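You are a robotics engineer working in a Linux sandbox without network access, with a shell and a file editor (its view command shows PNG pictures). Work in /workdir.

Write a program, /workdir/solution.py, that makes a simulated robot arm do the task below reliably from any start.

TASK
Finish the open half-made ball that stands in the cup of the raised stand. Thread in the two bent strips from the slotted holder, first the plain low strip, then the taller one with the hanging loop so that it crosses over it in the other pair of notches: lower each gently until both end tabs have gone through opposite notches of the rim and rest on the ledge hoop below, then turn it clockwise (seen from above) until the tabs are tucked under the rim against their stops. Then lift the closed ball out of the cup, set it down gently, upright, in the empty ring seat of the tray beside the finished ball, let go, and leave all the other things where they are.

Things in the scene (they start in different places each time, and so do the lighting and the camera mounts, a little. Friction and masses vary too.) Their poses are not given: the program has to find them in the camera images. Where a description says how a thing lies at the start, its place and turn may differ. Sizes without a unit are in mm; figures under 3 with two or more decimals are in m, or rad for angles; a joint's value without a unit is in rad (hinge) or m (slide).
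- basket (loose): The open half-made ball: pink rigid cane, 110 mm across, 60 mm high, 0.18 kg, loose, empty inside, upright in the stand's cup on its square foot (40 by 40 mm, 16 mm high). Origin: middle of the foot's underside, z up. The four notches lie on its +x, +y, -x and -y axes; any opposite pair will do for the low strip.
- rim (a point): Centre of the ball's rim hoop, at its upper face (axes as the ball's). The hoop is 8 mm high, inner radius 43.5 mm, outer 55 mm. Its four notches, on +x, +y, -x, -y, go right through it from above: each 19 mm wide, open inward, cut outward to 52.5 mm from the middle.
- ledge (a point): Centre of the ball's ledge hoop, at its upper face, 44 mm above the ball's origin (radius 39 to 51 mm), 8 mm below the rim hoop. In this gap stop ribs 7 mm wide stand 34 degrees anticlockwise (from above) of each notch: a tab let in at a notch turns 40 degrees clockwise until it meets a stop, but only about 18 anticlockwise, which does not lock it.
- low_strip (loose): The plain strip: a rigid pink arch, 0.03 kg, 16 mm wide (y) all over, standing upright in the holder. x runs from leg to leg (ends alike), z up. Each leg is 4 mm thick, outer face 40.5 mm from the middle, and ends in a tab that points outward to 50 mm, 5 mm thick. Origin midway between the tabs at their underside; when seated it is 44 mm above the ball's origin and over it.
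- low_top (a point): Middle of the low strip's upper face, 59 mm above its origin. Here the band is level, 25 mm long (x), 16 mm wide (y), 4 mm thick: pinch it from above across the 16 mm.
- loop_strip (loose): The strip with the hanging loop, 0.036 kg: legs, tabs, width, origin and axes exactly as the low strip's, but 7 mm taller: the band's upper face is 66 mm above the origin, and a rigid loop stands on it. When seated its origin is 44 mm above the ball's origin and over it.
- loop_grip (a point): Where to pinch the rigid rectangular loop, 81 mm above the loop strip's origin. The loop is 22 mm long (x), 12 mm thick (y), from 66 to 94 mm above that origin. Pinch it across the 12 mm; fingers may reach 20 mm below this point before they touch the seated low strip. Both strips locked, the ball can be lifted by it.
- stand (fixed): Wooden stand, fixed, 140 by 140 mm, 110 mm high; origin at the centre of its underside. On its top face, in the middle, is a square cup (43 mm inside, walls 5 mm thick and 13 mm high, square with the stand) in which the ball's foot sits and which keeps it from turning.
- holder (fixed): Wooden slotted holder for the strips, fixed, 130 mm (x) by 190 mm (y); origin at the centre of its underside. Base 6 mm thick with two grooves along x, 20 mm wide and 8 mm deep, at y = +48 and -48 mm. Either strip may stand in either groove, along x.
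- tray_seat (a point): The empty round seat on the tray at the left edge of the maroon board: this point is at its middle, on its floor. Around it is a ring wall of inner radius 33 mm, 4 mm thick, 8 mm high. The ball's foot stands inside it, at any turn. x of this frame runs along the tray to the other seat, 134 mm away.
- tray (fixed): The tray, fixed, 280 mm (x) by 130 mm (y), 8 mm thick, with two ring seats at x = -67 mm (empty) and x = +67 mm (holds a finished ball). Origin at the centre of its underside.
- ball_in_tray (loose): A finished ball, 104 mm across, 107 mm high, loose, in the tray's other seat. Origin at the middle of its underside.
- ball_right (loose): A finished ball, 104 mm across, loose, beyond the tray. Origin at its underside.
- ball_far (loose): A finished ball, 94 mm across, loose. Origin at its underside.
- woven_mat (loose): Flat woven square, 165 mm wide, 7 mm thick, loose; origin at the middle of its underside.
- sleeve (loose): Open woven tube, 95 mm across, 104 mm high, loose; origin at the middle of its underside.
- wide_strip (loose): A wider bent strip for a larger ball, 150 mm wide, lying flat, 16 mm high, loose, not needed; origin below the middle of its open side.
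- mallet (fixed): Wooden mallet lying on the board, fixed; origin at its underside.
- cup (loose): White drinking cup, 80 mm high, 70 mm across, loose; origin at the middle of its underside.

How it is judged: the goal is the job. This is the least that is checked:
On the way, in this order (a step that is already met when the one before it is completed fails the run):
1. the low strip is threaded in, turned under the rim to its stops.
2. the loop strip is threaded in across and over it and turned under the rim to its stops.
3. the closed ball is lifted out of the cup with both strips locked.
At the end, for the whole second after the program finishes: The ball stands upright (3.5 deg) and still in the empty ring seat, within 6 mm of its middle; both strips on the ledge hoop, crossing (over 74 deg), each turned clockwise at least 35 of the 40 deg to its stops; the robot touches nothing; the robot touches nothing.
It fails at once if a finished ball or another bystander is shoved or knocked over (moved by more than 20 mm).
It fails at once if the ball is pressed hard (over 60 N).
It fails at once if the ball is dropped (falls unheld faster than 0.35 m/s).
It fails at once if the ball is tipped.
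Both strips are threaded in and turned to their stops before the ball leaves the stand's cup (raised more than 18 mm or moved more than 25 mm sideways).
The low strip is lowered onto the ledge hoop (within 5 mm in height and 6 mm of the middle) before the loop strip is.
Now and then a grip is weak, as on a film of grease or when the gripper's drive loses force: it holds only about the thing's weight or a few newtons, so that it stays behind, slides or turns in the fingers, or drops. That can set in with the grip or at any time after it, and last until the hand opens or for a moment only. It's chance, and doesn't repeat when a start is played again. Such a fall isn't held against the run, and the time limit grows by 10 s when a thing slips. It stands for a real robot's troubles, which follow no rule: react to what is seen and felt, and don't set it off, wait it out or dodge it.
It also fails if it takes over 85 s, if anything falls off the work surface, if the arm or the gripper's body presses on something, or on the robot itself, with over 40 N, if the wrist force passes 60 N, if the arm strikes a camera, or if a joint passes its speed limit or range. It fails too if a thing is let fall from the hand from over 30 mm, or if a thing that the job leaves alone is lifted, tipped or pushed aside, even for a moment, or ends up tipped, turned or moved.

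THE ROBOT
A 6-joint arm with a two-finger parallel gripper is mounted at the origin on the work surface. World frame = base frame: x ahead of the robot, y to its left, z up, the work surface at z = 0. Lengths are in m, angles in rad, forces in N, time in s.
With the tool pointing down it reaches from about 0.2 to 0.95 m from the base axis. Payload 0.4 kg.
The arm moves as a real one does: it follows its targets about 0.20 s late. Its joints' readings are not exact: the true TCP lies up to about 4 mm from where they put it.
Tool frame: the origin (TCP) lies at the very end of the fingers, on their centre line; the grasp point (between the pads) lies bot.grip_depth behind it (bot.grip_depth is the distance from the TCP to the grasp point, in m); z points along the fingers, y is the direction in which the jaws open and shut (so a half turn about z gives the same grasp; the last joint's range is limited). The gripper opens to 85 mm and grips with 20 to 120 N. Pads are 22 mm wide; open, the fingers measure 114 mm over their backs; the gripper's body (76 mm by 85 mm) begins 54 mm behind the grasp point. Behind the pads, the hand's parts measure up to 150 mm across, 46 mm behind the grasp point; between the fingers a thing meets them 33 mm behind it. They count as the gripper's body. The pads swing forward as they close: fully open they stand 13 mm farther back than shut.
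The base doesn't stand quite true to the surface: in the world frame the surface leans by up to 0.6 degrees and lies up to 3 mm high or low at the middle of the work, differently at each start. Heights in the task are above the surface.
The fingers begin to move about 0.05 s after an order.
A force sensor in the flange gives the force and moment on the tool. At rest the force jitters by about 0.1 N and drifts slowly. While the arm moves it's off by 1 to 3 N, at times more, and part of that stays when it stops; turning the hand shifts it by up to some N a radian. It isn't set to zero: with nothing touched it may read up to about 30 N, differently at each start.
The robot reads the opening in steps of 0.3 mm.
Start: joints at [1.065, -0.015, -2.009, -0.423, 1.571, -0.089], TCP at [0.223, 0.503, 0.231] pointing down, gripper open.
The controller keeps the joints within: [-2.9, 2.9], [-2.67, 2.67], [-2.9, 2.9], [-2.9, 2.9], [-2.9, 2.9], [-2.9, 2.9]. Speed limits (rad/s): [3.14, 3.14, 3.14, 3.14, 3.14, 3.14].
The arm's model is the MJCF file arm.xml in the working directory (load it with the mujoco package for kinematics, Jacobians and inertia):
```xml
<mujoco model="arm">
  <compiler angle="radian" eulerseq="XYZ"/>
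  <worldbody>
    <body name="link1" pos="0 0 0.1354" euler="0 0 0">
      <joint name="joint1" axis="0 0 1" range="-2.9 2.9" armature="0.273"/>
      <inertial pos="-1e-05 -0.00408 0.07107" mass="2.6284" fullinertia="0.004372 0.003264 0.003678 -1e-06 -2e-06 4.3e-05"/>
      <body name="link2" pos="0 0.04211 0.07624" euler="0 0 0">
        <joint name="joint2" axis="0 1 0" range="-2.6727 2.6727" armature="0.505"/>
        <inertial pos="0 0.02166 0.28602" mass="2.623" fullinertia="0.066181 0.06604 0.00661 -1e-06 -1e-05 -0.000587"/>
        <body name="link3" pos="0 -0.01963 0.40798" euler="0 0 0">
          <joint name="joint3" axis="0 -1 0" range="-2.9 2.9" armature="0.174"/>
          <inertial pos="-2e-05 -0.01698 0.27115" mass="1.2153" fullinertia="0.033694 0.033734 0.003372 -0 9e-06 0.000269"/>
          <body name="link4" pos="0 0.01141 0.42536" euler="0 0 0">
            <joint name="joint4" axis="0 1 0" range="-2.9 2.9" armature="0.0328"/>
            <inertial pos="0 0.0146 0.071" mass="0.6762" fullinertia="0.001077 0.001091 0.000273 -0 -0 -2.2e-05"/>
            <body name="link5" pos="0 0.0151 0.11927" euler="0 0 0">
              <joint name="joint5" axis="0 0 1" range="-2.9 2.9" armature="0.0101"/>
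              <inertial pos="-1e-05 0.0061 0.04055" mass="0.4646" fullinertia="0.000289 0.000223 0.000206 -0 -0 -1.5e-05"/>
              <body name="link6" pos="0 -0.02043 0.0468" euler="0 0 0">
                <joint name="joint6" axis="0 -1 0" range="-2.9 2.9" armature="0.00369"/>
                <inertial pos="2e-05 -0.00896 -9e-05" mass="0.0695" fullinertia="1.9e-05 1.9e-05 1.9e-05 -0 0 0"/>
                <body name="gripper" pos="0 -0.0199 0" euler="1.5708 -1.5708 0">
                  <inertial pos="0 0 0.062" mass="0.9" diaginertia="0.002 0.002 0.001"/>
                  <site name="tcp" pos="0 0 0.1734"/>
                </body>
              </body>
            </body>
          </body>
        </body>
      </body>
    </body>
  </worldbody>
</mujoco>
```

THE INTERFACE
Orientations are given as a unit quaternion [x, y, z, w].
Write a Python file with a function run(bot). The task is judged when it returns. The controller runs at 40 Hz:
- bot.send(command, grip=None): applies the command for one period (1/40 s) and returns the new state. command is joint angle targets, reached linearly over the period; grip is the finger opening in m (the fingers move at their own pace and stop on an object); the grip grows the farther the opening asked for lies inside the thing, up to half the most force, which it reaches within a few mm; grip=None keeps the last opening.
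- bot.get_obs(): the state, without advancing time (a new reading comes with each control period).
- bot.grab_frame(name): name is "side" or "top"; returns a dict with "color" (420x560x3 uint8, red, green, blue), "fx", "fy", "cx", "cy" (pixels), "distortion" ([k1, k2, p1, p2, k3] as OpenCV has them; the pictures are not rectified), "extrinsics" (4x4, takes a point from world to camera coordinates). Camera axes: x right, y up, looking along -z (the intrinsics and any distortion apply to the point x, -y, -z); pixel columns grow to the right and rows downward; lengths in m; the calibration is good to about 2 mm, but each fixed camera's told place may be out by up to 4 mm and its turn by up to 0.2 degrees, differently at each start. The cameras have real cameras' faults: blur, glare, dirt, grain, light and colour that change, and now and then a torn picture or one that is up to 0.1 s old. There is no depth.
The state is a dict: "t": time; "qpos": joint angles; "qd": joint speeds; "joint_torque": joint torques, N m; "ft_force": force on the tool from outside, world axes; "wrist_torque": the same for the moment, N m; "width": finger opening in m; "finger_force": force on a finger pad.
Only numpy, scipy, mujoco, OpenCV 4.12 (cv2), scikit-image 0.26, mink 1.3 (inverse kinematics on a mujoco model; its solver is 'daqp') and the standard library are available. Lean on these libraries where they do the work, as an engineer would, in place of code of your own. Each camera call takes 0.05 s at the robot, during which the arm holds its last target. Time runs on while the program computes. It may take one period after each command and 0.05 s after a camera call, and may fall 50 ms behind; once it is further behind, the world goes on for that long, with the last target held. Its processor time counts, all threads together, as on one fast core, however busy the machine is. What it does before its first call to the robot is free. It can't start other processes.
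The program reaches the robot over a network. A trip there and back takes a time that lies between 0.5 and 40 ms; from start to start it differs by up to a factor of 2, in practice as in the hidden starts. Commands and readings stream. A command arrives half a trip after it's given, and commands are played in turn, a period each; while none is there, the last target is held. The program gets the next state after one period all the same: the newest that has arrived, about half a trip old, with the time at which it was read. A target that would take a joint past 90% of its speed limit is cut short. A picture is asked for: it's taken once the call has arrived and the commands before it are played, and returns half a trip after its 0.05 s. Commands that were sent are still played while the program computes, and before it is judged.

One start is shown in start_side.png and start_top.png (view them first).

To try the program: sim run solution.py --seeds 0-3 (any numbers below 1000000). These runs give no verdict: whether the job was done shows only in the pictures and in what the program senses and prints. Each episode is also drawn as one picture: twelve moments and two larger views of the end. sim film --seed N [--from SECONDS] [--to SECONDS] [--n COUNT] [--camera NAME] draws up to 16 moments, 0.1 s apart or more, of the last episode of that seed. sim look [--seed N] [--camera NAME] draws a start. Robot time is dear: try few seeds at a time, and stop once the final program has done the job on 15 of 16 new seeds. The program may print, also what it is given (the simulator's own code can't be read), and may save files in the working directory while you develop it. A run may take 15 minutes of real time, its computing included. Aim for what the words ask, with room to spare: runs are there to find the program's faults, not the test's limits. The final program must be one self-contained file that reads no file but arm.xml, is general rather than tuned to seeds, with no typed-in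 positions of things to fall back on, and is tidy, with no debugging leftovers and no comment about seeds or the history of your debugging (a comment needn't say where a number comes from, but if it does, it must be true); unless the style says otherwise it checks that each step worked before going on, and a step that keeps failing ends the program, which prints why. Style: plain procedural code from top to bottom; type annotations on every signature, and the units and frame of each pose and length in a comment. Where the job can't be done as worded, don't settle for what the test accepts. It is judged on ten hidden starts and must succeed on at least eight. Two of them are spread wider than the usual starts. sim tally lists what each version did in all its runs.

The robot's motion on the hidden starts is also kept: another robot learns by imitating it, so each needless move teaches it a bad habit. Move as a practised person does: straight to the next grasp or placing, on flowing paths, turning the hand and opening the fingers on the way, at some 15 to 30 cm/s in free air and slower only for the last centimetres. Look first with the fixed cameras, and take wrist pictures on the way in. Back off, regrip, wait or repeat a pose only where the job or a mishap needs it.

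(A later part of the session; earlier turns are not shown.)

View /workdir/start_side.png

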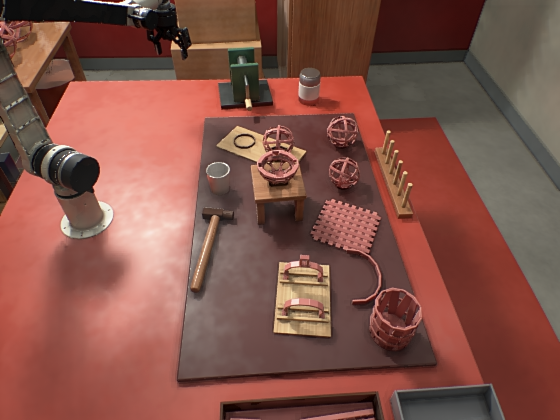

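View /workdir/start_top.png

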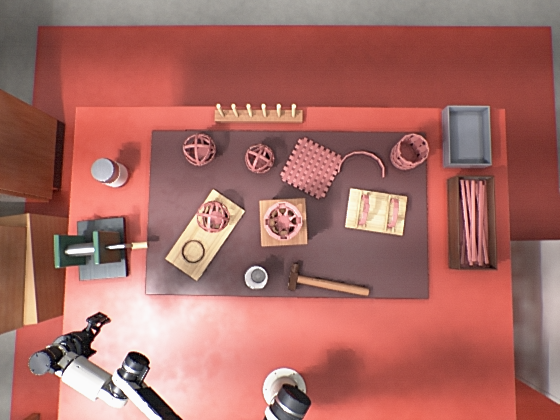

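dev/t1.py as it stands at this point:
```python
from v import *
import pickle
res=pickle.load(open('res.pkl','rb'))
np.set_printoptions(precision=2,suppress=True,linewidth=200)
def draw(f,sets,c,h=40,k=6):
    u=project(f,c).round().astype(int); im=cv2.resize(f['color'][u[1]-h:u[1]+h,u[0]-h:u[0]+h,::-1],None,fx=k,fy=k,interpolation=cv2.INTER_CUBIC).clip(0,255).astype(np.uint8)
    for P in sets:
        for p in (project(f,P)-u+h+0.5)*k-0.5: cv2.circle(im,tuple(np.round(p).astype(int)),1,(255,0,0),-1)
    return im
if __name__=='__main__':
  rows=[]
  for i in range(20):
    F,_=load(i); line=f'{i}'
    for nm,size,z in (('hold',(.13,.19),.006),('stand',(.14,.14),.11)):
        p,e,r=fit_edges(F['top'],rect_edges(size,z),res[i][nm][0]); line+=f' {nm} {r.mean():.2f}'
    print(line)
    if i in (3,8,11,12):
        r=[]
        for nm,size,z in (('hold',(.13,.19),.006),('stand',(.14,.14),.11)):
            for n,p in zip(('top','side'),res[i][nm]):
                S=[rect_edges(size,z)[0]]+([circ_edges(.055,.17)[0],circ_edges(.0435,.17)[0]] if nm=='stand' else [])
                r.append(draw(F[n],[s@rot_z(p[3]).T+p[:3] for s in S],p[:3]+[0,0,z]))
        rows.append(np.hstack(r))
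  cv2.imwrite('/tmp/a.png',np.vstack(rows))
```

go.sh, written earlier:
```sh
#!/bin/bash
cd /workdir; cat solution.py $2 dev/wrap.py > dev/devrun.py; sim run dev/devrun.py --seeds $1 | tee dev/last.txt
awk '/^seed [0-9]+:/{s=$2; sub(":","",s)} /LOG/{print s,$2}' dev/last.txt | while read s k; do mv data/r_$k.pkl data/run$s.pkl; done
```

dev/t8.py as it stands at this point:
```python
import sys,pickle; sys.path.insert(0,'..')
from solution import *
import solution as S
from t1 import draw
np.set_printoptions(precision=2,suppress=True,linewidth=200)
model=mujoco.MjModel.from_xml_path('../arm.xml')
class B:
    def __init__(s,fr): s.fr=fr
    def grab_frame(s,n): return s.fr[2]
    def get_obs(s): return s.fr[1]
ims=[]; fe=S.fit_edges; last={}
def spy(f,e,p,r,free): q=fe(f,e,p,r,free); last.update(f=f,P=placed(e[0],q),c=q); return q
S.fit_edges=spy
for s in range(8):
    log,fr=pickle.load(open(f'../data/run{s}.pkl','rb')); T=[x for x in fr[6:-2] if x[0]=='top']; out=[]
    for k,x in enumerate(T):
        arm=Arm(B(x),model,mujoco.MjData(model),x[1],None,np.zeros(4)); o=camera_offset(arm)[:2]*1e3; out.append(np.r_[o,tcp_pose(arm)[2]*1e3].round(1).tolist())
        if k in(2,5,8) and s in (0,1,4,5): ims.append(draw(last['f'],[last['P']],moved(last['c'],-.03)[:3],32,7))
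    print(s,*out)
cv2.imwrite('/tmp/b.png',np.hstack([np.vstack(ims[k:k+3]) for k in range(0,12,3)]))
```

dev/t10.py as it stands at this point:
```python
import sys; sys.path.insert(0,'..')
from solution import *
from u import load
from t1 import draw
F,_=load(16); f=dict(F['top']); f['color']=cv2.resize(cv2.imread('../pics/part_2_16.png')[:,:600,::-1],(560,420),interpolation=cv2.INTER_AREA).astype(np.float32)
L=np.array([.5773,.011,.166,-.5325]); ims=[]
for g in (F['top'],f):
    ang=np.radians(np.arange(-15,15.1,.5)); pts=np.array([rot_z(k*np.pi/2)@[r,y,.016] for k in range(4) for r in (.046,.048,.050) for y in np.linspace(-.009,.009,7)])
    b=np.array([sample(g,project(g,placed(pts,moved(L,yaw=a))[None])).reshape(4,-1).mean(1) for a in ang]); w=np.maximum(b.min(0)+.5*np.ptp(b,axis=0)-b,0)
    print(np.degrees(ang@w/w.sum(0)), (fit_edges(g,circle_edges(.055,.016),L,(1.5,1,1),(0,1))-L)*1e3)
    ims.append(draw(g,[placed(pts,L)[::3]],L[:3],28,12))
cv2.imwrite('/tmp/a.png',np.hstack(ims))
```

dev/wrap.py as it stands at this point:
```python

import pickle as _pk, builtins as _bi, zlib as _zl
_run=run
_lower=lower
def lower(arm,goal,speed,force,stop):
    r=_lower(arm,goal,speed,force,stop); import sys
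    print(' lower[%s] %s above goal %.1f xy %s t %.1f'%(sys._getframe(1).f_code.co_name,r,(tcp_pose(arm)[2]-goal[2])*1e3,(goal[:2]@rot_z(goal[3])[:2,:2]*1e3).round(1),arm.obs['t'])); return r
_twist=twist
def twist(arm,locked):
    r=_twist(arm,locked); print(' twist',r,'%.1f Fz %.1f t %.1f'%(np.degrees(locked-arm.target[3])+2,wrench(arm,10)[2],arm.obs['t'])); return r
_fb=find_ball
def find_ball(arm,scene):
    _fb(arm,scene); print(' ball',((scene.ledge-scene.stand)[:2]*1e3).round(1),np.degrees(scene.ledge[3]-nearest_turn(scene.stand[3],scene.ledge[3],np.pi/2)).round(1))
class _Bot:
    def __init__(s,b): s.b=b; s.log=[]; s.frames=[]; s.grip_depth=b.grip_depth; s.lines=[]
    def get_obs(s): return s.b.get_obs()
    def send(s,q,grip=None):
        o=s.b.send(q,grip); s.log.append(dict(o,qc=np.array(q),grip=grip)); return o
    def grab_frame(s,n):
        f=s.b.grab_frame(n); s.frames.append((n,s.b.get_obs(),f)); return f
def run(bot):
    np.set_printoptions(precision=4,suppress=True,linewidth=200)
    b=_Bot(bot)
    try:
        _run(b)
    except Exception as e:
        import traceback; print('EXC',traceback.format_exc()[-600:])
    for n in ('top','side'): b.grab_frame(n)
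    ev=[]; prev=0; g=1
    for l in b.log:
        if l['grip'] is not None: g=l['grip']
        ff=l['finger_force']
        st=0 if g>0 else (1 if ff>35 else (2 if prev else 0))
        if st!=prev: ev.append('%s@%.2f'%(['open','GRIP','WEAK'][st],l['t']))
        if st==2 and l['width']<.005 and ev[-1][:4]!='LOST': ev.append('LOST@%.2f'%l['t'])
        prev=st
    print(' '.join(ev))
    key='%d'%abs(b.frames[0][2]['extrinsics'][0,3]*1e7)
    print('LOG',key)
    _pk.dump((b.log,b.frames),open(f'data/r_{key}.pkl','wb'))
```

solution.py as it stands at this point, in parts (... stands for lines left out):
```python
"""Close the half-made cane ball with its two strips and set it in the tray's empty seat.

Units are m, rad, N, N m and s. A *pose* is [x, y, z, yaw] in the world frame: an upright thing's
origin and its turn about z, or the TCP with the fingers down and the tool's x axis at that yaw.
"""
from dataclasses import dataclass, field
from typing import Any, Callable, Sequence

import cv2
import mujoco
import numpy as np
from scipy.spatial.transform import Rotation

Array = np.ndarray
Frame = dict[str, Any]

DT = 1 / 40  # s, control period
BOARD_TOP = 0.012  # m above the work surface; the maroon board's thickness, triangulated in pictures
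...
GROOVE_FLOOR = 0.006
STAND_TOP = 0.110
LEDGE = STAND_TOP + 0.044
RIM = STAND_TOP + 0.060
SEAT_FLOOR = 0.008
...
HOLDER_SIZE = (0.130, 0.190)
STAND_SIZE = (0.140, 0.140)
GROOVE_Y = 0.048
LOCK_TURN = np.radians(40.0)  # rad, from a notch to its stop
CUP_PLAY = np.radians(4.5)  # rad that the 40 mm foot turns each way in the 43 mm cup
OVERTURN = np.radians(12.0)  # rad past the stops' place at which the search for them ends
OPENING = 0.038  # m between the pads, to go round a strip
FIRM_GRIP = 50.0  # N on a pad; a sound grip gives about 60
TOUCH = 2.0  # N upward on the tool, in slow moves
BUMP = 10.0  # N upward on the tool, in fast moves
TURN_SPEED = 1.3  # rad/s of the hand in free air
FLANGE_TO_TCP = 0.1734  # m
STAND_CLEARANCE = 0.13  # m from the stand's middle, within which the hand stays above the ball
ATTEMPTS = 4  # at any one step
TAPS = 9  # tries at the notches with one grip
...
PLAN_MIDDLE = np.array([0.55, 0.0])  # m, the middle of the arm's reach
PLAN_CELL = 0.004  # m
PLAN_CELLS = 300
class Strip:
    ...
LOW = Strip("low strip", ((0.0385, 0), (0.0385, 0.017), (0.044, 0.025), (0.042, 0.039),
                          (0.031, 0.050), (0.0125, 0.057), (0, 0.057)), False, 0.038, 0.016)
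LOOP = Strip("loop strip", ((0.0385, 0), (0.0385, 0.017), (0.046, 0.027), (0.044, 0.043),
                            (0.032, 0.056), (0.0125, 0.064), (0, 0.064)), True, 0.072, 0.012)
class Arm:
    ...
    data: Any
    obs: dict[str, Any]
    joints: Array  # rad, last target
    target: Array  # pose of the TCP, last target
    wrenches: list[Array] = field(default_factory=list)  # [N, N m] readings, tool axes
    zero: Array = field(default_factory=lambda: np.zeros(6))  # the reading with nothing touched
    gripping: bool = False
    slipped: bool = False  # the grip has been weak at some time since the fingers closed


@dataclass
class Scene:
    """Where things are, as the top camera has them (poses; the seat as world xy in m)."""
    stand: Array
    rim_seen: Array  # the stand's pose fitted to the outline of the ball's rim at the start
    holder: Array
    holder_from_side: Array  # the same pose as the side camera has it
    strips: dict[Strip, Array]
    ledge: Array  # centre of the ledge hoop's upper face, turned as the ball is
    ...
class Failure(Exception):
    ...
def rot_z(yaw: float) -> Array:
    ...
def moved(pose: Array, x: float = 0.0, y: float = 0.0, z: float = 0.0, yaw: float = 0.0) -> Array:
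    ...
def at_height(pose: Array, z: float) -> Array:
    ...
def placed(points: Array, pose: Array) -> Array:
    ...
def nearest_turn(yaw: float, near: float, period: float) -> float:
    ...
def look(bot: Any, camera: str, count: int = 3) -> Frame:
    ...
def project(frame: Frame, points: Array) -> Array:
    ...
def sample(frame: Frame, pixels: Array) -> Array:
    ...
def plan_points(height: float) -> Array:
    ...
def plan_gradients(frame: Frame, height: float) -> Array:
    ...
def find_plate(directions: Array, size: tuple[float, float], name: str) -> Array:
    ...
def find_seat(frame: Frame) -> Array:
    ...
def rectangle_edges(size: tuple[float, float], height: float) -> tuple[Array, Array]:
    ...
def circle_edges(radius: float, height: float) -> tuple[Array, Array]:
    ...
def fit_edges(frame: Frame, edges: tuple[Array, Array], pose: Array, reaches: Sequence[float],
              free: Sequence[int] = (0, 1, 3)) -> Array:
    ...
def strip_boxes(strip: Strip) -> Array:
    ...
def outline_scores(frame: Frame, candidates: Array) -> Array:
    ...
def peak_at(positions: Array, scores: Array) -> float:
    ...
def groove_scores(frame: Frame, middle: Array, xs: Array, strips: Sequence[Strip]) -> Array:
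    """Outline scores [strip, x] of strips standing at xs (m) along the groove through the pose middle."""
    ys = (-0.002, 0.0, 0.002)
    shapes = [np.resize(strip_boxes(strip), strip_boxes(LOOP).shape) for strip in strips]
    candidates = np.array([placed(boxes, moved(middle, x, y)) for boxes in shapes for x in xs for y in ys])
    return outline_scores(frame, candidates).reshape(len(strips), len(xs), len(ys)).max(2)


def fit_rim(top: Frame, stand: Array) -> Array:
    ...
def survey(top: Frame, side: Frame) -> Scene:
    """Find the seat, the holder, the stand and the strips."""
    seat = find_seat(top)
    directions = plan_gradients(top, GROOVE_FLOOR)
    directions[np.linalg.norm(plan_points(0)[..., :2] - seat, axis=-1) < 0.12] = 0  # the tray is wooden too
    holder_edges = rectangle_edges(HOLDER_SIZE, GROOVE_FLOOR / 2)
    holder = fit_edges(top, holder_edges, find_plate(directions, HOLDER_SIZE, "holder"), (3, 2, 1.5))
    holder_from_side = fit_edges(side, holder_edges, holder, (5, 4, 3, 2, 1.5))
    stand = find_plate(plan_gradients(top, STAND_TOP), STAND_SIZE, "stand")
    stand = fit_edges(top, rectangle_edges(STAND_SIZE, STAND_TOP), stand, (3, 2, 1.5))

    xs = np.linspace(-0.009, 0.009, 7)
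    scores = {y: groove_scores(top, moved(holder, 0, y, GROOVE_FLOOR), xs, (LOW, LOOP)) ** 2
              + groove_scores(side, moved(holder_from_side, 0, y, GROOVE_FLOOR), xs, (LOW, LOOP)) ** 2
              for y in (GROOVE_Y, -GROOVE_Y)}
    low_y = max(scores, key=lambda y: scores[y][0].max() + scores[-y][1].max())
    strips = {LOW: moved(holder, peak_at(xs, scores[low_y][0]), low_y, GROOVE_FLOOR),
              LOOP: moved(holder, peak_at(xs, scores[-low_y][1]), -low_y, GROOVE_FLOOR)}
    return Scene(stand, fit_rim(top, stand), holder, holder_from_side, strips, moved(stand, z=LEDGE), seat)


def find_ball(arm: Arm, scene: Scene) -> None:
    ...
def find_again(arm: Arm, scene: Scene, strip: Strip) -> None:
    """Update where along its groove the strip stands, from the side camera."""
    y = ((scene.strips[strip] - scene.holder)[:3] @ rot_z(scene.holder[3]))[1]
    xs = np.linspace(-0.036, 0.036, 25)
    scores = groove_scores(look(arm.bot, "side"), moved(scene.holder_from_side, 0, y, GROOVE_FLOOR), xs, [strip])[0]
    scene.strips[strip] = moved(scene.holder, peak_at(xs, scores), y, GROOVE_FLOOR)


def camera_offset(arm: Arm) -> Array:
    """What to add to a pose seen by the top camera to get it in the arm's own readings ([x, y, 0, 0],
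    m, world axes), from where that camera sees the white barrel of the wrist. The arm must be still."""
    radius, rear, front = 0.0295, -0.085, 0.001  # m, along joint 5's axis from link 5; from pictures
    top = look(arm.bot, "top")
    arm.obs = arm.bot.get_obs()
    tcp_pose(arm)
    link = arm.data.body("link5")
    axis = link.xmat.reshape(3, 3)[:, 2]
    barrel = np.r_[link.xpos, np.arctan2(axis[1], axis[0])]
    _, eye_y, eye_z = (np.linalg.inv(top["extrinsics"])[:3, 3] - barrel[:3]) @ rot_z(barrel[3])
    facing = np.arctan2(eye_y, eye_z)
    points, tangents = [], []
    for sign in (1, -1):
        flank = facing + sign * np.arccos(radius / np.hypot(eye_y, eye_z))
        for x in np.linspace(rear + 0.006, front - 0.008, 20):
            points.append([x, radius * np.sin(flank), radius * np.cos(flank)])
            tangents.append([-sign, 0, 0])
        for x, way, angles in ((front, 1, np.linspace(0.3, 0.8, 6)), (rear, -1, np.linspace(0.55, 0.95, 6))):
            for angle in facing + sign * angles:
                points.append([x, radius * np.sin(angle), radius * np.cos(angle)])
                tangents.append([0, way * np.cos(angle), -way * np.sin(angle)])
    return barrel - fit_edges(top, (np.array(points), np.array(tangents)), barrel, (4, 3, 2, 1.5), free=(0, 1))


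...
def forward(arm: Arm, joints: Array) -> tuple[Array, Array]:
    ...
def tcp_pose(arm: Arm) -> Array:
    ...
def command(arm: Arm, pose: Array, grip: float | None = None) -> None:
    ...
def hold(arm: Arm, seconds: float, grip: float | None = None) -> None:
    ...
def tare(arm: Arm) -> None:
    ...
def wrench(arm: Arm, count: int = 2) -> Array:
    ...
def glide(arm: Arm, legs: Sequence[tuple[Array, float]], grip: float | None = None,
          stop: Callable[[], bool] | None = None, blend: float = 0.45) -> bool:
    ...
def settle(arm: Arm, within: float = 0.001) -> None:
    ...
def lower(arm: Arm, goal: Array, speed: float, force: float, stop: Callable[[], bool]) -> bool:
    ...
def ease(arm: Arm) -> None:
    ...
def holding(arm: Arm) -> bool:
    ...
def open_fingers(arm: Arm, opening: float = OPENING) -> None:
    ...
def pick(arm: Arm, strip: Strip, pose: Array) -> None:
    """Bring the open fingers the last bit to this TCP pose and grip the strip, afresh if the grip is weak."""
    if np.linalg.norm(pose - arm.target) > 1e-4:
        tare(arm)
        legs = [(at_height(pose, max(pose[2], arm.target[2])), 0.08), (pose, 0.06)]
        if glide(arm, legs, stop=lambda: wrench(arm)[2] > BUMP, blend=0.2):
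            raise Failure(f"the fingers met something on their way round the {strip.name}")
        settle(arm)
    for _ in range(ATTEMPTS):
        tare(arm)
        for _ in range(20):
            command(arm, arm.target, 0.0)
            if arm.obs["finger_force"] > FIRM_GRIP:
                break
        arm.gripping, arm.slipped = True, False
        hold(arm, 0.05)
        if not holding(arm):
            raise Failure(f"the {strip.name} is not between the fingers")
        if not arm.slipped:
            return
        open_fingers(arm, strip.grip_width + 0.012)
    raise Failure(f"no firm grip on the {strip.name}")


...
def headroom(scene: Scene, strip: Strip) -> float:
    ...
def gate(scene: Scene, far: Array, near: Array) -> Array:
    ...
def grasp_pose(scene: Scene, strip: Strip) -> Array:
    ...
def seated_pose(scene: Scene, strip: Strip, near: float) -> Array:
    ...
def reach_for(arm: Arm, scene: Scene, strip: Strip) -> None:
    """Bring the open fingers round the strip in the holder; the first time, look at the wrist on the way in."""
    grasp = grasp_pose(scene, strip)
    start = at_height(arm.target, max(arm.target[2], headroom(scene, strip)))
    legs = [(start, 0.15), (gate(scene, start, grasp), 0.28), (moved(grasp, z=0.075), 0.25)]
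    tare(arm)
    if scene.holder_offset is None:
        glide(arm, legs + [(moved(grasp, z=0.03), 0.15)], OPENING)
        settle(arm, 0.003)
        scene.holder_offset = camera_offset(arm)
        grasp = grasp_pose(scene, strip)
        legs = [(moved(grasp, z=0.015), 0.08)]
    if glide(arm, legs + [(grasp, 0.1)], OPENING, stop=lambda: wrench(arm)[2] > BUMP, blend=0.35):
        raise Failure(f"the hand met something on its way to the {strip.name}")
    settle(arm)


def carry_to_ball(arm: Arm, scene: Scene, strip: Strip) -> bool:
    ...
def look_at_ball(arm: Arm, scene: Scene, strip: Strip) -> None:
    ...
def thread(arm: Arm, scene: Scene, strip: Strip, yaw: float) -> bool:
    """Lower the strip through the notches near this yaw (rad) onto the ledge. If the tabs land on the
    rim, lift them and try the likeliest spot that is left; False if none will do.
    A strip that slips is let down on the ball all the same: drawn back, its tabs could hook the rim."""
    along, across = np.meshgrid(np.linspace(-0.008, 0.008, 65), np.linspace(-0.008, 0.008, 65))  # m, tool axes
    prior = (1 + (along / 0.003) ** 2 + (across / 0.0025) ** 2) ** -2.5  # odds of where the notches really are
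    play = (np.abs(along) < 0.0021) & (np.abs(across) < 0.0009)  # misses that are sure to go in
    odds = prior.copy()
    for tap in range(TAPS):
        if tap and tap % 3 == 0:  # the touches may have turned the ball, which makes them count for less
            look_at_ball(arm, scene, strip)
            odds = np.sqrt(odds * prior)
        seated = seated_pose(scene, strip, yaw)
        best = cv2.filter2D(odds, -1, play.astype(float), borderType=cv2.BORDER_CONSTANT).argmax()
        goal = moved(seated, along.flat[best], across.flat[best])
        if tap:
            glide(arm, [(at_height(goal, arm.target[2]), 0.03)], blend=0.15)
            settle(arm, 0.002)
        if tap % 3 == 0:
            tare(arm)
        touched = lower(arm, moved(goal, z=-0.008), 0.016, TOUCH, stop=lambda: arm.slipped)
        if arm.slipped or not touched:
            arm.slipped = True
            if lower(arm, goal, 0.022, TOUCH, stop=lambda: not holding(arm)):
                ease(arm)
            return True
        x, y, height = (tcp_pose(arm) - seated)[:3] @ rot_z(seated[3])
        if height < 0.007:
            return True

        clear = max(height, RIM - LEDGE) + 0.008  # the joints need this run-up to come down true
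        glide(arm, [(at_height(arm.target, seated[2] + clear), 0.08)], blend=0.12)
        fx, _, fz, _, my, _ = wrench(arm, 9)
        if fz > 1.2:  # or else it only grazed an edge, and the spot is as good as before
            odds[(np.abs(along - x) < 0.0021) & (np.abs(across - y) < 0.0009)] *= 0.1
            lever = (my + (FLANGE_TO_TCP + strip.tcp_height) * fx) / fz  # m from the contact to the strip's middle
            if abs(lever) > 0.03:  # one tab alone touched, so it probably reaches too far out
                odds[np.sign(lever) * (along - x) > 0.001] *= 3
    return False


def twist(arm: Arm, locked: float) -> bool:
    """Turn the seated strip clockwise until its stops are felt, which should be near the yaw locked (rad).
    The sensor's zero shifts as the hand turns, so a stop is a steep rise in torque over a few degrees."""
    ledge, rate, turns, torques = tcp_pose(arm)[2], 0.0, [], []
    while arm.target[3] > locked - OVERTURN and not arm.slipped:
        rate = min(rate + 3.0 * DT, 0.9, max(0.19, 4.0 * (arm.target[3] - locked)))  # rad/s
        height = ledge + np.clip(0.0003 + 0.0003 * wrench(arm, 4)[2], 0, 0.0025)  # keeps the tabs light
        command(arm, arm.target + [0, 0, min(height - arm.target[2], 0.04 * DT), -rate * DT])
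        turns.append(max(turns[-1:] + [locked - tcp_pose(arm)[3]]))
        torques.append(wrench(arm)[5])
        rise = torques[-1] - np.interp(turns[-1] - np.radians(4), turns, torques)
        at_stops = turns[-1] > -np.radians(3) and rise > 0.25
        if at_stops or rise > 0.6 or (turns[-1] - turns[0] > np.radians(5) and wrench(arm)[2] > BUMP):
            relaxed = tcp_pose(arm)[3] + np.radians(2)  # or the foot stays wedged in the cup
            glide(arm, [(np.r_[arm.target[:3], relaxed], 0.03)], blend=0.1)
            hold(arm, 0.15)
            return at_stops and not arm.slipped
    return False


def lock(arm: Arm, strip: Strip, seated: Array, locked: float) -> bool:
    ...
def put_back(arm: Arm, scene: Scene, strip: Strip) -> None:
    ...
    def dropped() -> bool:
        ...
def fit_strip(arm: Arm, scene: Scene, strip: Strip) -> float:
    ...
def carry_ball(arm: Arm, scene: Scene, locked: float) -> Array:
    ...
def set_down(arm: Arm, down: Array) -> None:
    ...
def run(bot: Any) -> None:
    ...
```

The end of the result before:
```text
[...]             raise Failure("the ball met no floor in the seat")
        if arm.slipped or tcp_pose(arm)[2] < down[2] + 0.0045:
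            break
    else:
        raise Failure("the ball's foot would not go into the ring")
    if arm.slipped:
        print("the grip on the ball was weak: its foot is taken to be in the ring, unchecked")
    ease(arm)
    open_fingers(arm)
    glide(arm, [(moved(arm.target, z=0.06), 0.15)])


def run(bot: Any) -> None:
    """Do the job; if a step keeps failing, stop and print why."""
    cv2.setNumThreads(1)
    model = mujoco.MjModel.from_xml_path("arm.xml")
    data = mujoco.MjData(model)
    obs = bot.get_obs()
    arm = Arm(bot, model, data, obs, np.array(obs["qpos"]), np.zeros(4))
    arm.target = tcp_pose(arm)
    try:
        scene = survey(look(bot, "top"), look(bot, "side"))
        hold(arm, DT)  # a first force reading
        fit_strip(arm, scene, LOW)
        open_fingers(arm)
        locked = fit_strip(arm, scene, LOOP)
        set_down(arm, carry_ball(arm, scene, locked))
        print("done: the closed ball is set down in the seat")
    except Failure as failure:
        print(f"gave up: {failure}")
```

```bash
cd /workdir; python - <<'E'
s=open('solution.py').read()
def sub(a,b):
    global s
    assert s.count(a)==1,(s.count(a),a); s=s.replace(a,b)
sub('''with the fingers down and the tool's x axis at that yaw.
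''','''with the fingers down and the tool's x axis at that yaw.
Shifts given to moved() are in m along the pose's own axes; the number beside a pose in a leg of a
path is its speed in m/s.

The things are found by fitting their outlines in the fixed cameras' pictures. The top camera also
sees the wrist, which gives the error between that camera and the arm; the rest is done by touch.
''')
sub("(poses; the seat as world xy in m)","(poses in the world frame; the seat as world xy in m)")
sub('''    arm.obs = arm.bot.get_obs()
    tcp_pose(arm)
''','''    arm.obs = arm.bot.get_obs()
    forward(arm, arm.obs["qpos"])  # poses the model's links
''')
sub('''    ys = (-0.002, 0.0, 0.002)
''','''    ys = (-0.002, 0.0, 0.002)  # m across the groove
    # Boxes are repeated so that both strips have as many.
''')
sub("xs = np.linspace(-0.009, 0.009, 7)\n","xs = np.linspace(-0.009, 0.009, 7)  # m along the groove\n")
sub("xs = np.linspace(-0.036, 0.036, 25)\n","xs = np.linspace(-0.036, 0.036, 25)  # m along the groove\n")
sub('''on its way to the {strip.name}")
    settle(arm)
''','''on its way to the {strip.name}")
''')
sub('''way round the {strip.name}")
        settle(arm)
''','''way round the {strip.name}")
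    settle(arm)
''')
sub("# the grip has been weak at some time since the fingers closed","# since the fingers closed, the grip has been weak or the thing has moved in it")
sub('''        clear = max(height, RIM - LEDGE) + 0.008  # the joints need this run-up to come down true
''','''        print(f"the {strip.name} touched the rim: trying again")
        clear = max(height, RIM - LEDGE) + 0.008  # m; the joints need this run-up to come down true
''')
open('solution.py','w').write(s)
E
python -c "import ast;ast.parse(open('/workdir/solution.py').read())"; md5sum solution.py; sim run solution.py --seeds 100-107 | tee dev/f1.txt | grep -v printed
```

```text
46f242dd13f4dbbb64fca61b30197067  solution.py
seed 100: ran (33.02 s, 0.17 s of it while the program computed)
  peaks (forces smoothed over 0.04 s; joint_speed as a share of its limit): {'wrist_N': 11.18, 'joint_speed': 0.51}
    the loop strip touched the rim: trying again
    done: the closed ball is set down in the seat
seed 101: ran (32.62 s, 0.19 s of it while the program computed)
  peaks (forces smoothed over 0.04 s; joint_speed as a share of its limit): {'wrist_N': 9.23, 'joint_speed': 0.51}
    the low strip slipped or would not go in: back to the holder with it
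    done: the closed ball is set down in the seat
seed 102: stopped at 85.00 s: out of time (85.0 s, 0.17 s of it while the program computed)
  peaks (forces smoothed over 0.04 s; joint_speed as a share of its limit): {'wrist_N': 13.08, 'joint_speed': 0.26}
    the low strip touched the rim: trying again
    the low strip touched the rim: trying again
    the low strip touched the rim: trying again
    the low strip touched the rim: trying again
    the low strip touched the rim: trying again
    the low strip touched the rim: trying again
    the low strip touched the rim: trying again
    the low strip touched the rim: trying again
    the low strip touched the rim: trying again
    the low strip slipped or would not go in: back to the holder with it
    the low strip touched the rim: trying again
    the low strip touched the rim: trying again
    the low strip touched the rim: trying again
    the low strip touched the rim: trying again
    the low strip touched the rim: trying again
    the low strip touched the rim: trying again
    the low strip touched the rim: trying again
    the low strip touched the rim: trying again
    the low strip touched the rim: trying again
    the low strip slipped or would not go in: back to the holder with it
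    the low strip touched the rim: trying again
    the low strip touched the rim: trying again
    the low strip touched the rim: trying again
    the low strip touched the rim: trying again
    the low strip touched the rim: trying again
    the low strip touched the rim: trying again
    the low strip touched the rim: trying again
    the low strip touched the rim: trying again
    the low strip touched the rim: trying again
    the low strip slipped or would not go in: back to the holder with it
seed 103: ran (30.12 s, 0.17 s of it while the program computed)
  peaks (forces smoothed over 0.04 s; joint_speed as a share of its limit): {'wrist_N': 8.95, 'joint_speed': 0.42}
    done: the closed ball is set down in the seat
seed 104: ran (39.22 s, 0.14 s of it while the program computed)
  peaks (forces smoothed over 0.04 s; joint_speed as a share of its limit): {'wrist_N': 11.96, 'joint_speed': 0.55}
    the loop strip touched the rim: trying again
    the loop strip touched the rim: trying again
    the loop strip touched the rim: trying again
    done: the closed ball is set down in the seat
seed 105: ran (36.83 s, 0.12 s of it while the program computed)
  peaks (forces smoothed over 0.04 s; joint_speed as a share of its limit): {'wrist_N': 18.07, 'joint_speed': 0.48}
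    the loop strip slipped or would not go in: back to the holder with it
    done: the closed ball is set down in the seat
seed 106: ran (30.72 s, 0.17 s of it while the program computed)
  peaks (forces smoothed over 0.04 s; joint_speed as a share of its limit): {'wrist_N': 10.55, 'joint_speed': 0.56}
    done: the closed ball is set down in the seat
seed 107: ran (42.27 s, 0.17 s of it while the program computed)
  peaks (forces smoothed over 0.04 s; joint_speed as a share of its limit): {'wrist_N': 9.14, 'joint_speed': 0.45}
    the low strip touched the rim: trying again
    the low strip touched the rim: trying again
    the loop strip touched the rim: trying again
    the loop strip touched the rim: trying again
    the loop strip touched the rim: trying again
    done: the closed ball is set down in the seat
seed 100 drawn, picture: /workdir/pics/film_67_100.png
seed 101 drawn, picture: /workdir/pics/film_67_101.png
seed 102 drawn, picture: /workdir/pics/film_67_102.png
seed 103 drawn, picture: /workdir/pics/film_67_103.png
seed 104 drawn, picture: /workdir/pics/film_67_104.png
seed 105 drawn, picture: /workdir/pics/film_67_105.png
seed 106 drawn, picture: /workdir/pics/film_67_106.png
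seed 107 drawn, picture: /workdir/pics/film_67_107.png
8 run
```

View /workdir/pics/film_67_102.png

```bash
cd /workdir; cat > dev/short.py <<'E'

TAPS=2
def put_back(arm,scene,strip): print(scene.holder_offset*1e3,scene.stand_offset*1e3,scene.ledge,scene.strips[LOW],scene.holder,scene.holder_from_side); raise Failure('dev stop')
E
dev/go.sh 102 dev/short.py | grep -v -e drawn -e printed; cd dev; cat > t12.py <<'E'
import sys,pickle; sys.path.insert(0,'..')
from solution import *
import solution as S
from t1 import draw
np.set_printoptions(precision=2,suppress=True,linewidth=200)
model=mujoco.MjModel.from_xml_path('../arm.xml')
class B:
    def __init__(s,fr): s.fr=fr; s.k=-1
    def grab_frame(s,n): s.k+=1; return s.fr[s.k][2]
    def get_obs(s): return s.fr[s.k][1]
ims=[]; fe=S.fit_edges
def spy(f,e,p,r,free=(0,1,3)):
    q=fe(f,e,p,r,free); P=placed(e[0],q); ims.append(draw(f,[P],P.mean(0),40,6)); return q
S.fit_edges=spy
log,fr=pickle.load(open(f'../data/run{sys.argv[1]}.pkl','rb')); b=B(fr); top,side=look(b,'top'),look(b,'side'); sc=survey(top,side)
arm=Arm(b,model,mujoco.MjData(model),None,None,np.zeros(4)); print(camera_offset(arm)*1e3,camera_offset(arm)*1e3)
for f,d in ((top,0*sc.holder),(side,sc.holder_from_side-sc.holder)):
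    ims.append(draw(f,[placed(strip_boxes(k),v+d).reshape(-1,3) for k,v in sc.strips.items()],sc.holder[:3]+[0,0,.03],40,6))
cv2.imwrite('/tmp/a.png',np.vstack([np.hstack(ims[:4]),np.hstack(ims[4:8])]))
E
python t12.py 102
```

View /tmp/a.png

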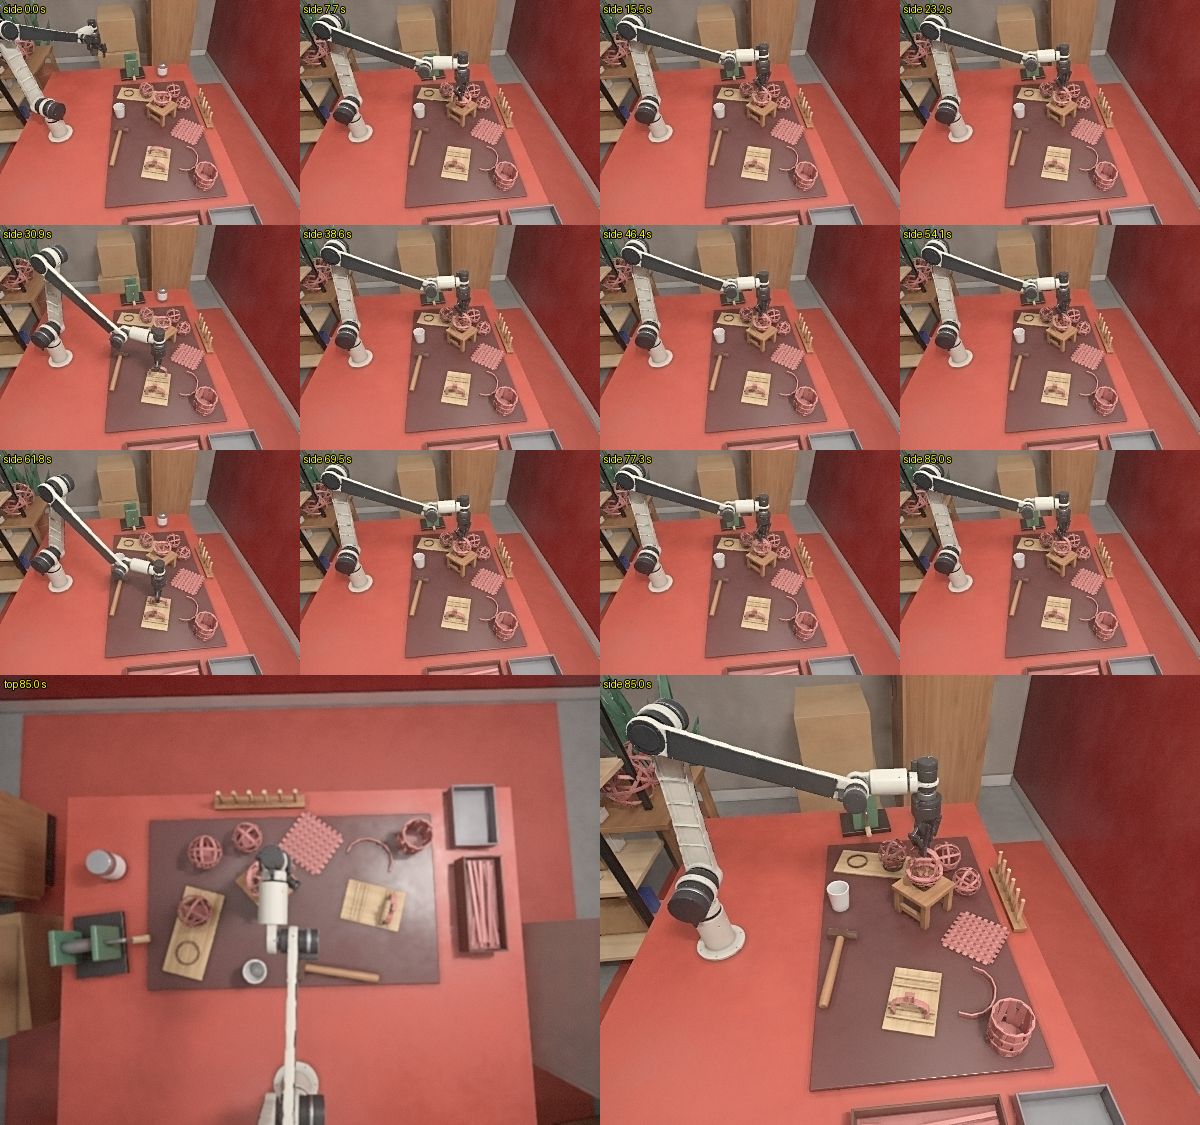

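```text
seed 102: ran (12.92 s, 0.21 s of it while the program computed)
  peaks (forces smoothed over 0.04 s; joint_speed as a share of its limit): {'wrist_N': 6.37, 'joint_speed': 0.26}
     lower[thread] True above goal 24.8 xy [361.2 516.8] t 9.7
    the low strip touched the rim: trying again
     lower[thread] True above goal 24.9 xy [361.2 515.3] t 11.2
    the low strip touched the rim: trying again
    the low strip slipped or would not go in: back to the holder with it
    [-0.7232  1.5131  0.      0.    ] [-1.6496 -1.2382  0.      0.    ] [ 0.6284  0.0703  0.166  -0.851 ] [ 0.5715 -0.2144  0.018  -0.2611] [ 0.5605 -0.2612  0.012  -0.2611] [ 0.5576 -0.2709  0.012  -0.262 ]
    gave up: dev stop
    GRIP@5.91
    LOG 102674
1 run
[-0.72  1.51  0.    0.  ] [-1.65 -1.24  0.    0.  ]
```

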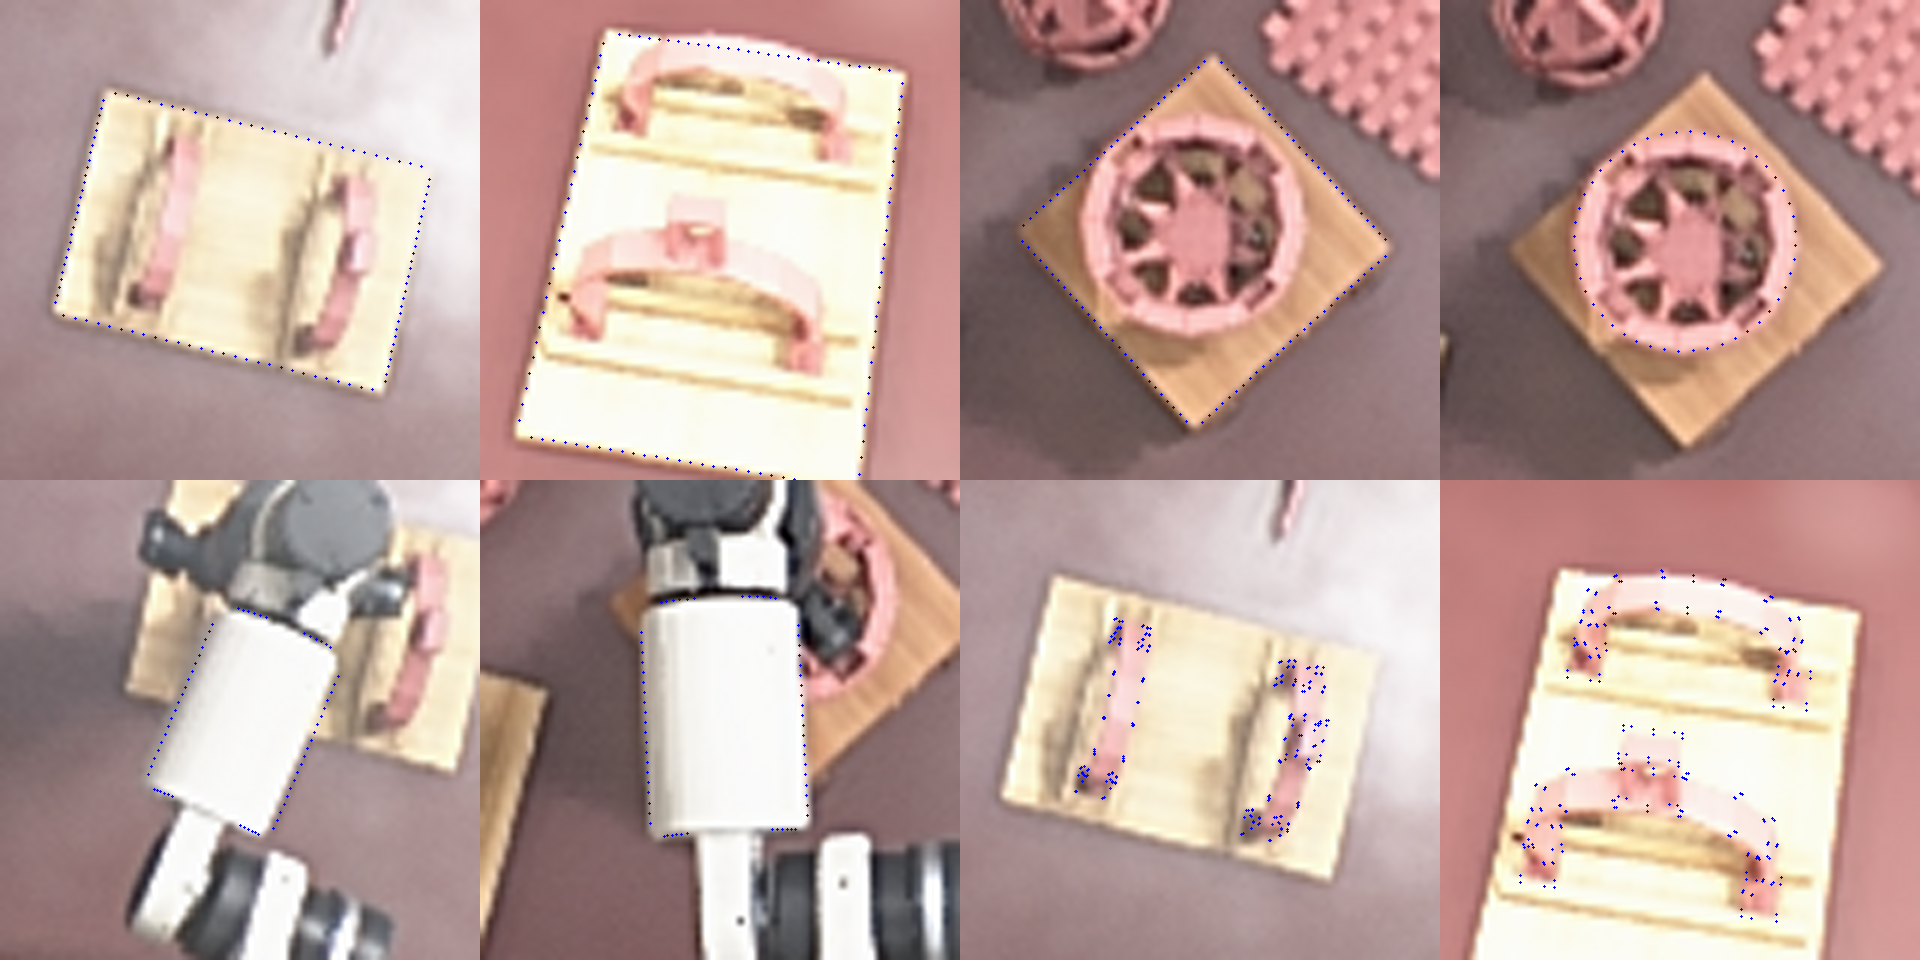

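```bash
cd /workdir; python - <<'E'
s=open('solution.py').read()
def sub(a,b):
    global s
    assert s.count(a)==1,(s.count(a),a); s=s.replace(a,b)
sub("TAPS = 9","TAPS = 11")
sub('''    odds = prior.copy()
    for tap in range(TAPS):
        if tap and tap % 3 == 0:  # the touches may have turned the ball, which makes them count for less
            look_at_ball(arm, scene, strip)
            odds = np.sqrt(odds * prior)
''','''    odds, jostled = prior.copy(), 0
    tare(arm)
    for tap in range(TAPS):
        if jostled >= 6:
            before, jostled = scene.ledge[3], 0
            look_at_ball(arm, scene, strip)
            tare(arm)
            if abs(scene.ledge[3] - before) > np.radians(1):  # it has turned, so the touches count for less
                odds = np.sqrt(odds * prior)
''')
sub('''        if tap % 3 == 0:
            tare(arm)
''','')
a=s.index("        if fz > 1.2:  # or else"); b=s.index("def twist(")
s=s[:a]+'''        if fz < 1.2:  # it only grazed an edge, and the spot is as good as before
            continue
        # Off to the side, both tabs land on the rim; off lengthwise, only the one that reaches too far out.
        lever = (my + (FLANGE_TO_TCP + strip.tcp_height) * fx) / fz  # m from the contact to the strip's middle
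        in_line = np.abs(across - y) < 0.0011
        odds *= np.exp(-0.5 * ((np.clip(lever, -0.05, 0.05) - 0.05 * in_line * np.sign(along - x)) / 0.022) ** 2) + 0.03
        odds[in_line & (np.abs(along - x) < 0.0021)] *= 0.1
        jostled += 2 if abs(lever) > 0.03 else 1  # a touch on one side rocks the ball
    return False


'''+s[b:]
open('solution.py','w').write(s)
w=open('dev/wrap.py').read()
w=w.replace("_twist=twist",'''_wr=wrench
def wrench(arm,count=2):
    r=_wr(arm,count)
    if count==9:
        import sys; L=sys._getframe(1).f_locals; print('   at (%.1f,%.1f) h %.1f fz %.1f lever %.0f  across %.0f'%(L['x']*1e3,L['y']*1e3,L['height']*1e3,r[2],(r[4]+(.1734+L['strip'].tcp_height)*r[0])/r[2]*1e3,((.1734+L['strip'].tcp_height)*r[1]-r[3])/r[2]*1e3))
    return r
_th=thread
def thread(arm,scene,strip,yaw):
    r=_th(arm,scene,strip,yaw); p=seated_pose(scene,strip,yaw); print(' IN',strip.name,((arm.target-p)[:3]@rot_z(p[3])*1e3)[:2].round(1),'yaw',np.degrees([scene.holder[3],yaw]).round(),'offs',(scene.holder_offset[:2]*1e3).round(1),(scene.stand_offset[:2]*1e3).round(1)); return r
_twist=twist''')
w=w.replace("    print(' lower[","    0 and print(' lower[")
open('dev/wrap.py','w').write(w)
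E
for s in 102 104 107; do dev/go.sh $s | grep -v -e drawn -e printed -e LOG -e '1 run' -e 'touched the rim'; done
```

```text
seed 102: ran (34.45 s, 0.16 s of it while the program computed)
  peaks (forces smoothed over 0.04 s; joint_speed as a share of its limit): {'wrist_N': 8.71, 'joint_speed': 0.46}
       at (0.3,0.2) h 16.8 fz 5.7 lever -1  across 18
       at (0.6,-1.3) h 16.9 fz 6.8 lever 2  across 27
     IN low strip [-0.   2.2] yaw [-15. -49.] offs [-0.8  1.9] [-1.4 -1.3]
     twist True 4.5 Fz 0.8 t 15.8
     ball [-0.2 -0.1] -4.5
     IN loop strip [0. 0.] yaw [-15.  37.] offs [-0.8  1.9] [-1.4 -1.3]
     twist True 3.3 Fz 0.7 t 26.9
    done: the closed ball is set down in the seat
    GRIP@5.86 open@15.87 GRIP@19.48 open@31.98
seed 104: ran (32.77 s, 0.18 s of it while the program computed)
  peaks (forces smoothed over 0.04 s; joint_speed as a share of its limit): {'wrist_N': 11.14, 'joint_speed': 0.55}
     IN low strip [0. 0.] yaw [ -1. -15.] offs [ 5.2 -2.3] [ 3.7 -0.5]
     twist True 3.9 Fz -0.2 t 13.8
     ball [-0.2 -0.7] -3.6
       at (0.2,-0.2) h 15.3 fz 1.0 lever -52  across 53
     IN loop strip [0. 0.] yaw [-1. 71.] offs [ 5.2 -2.3] [ 3.7 -0.5]
     twist True 3.3 Fz 0.1 t 25.2
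    done: the closed ball is set down in the seat
    GRIP@6.67 open@13.83 GRIP@16.90 open@30.27
seed 107: ran (43.2 s, 0.26 s of it while the program computed)
  peaks (forces smoothed over 0.04 s; joint_speed as a share of its limit): {'wrist_N': 9.41, 'joint_speed': 0.45}
       at (0.3,-0.3) h 13.8 fz -0.3 lever 111  across 230
       at (0.5,-0.2) h 13.8 fz -0.5 lever 127  across 67
     IN low strip [0. 0.] yaw [-5. -4.] offs [5.1 0.5] [3.1 3.5]
     twist True 3.8 Fz 1.1 t 16.6
     ball [-0.4  0.1] -4.5
       at (-0.0,-0.3) h 15.7 fz 0.1 lever -743  across 1244
       at (-0.9,-0.4) h 14.8 fz 4.6 lever 61  across 25
       at (1.4,-0.8) h 15.3 fz 0.7 lever 57  across 160
       at (1.4,-0.8) h 15.3 fz 2.7 lever 24  across 44
       at (0.6,0.7) h 15.9 fz 7.0 lever 7  across 13
       at (3.2,-1.1) h 15.3 fz 0.3 lever -64  across 429
     IN loop strip [ 3.5 -0.5] yaw [-5. 81.] offs [5.1 0.5] [3.1 3.5]
     twist True 3.5 Fz -0.1 t 35.3
    done: the closed ball is set down in the seat
    GRIP@6.38 open@16.62 GRIP@19.68 open@40.67
```

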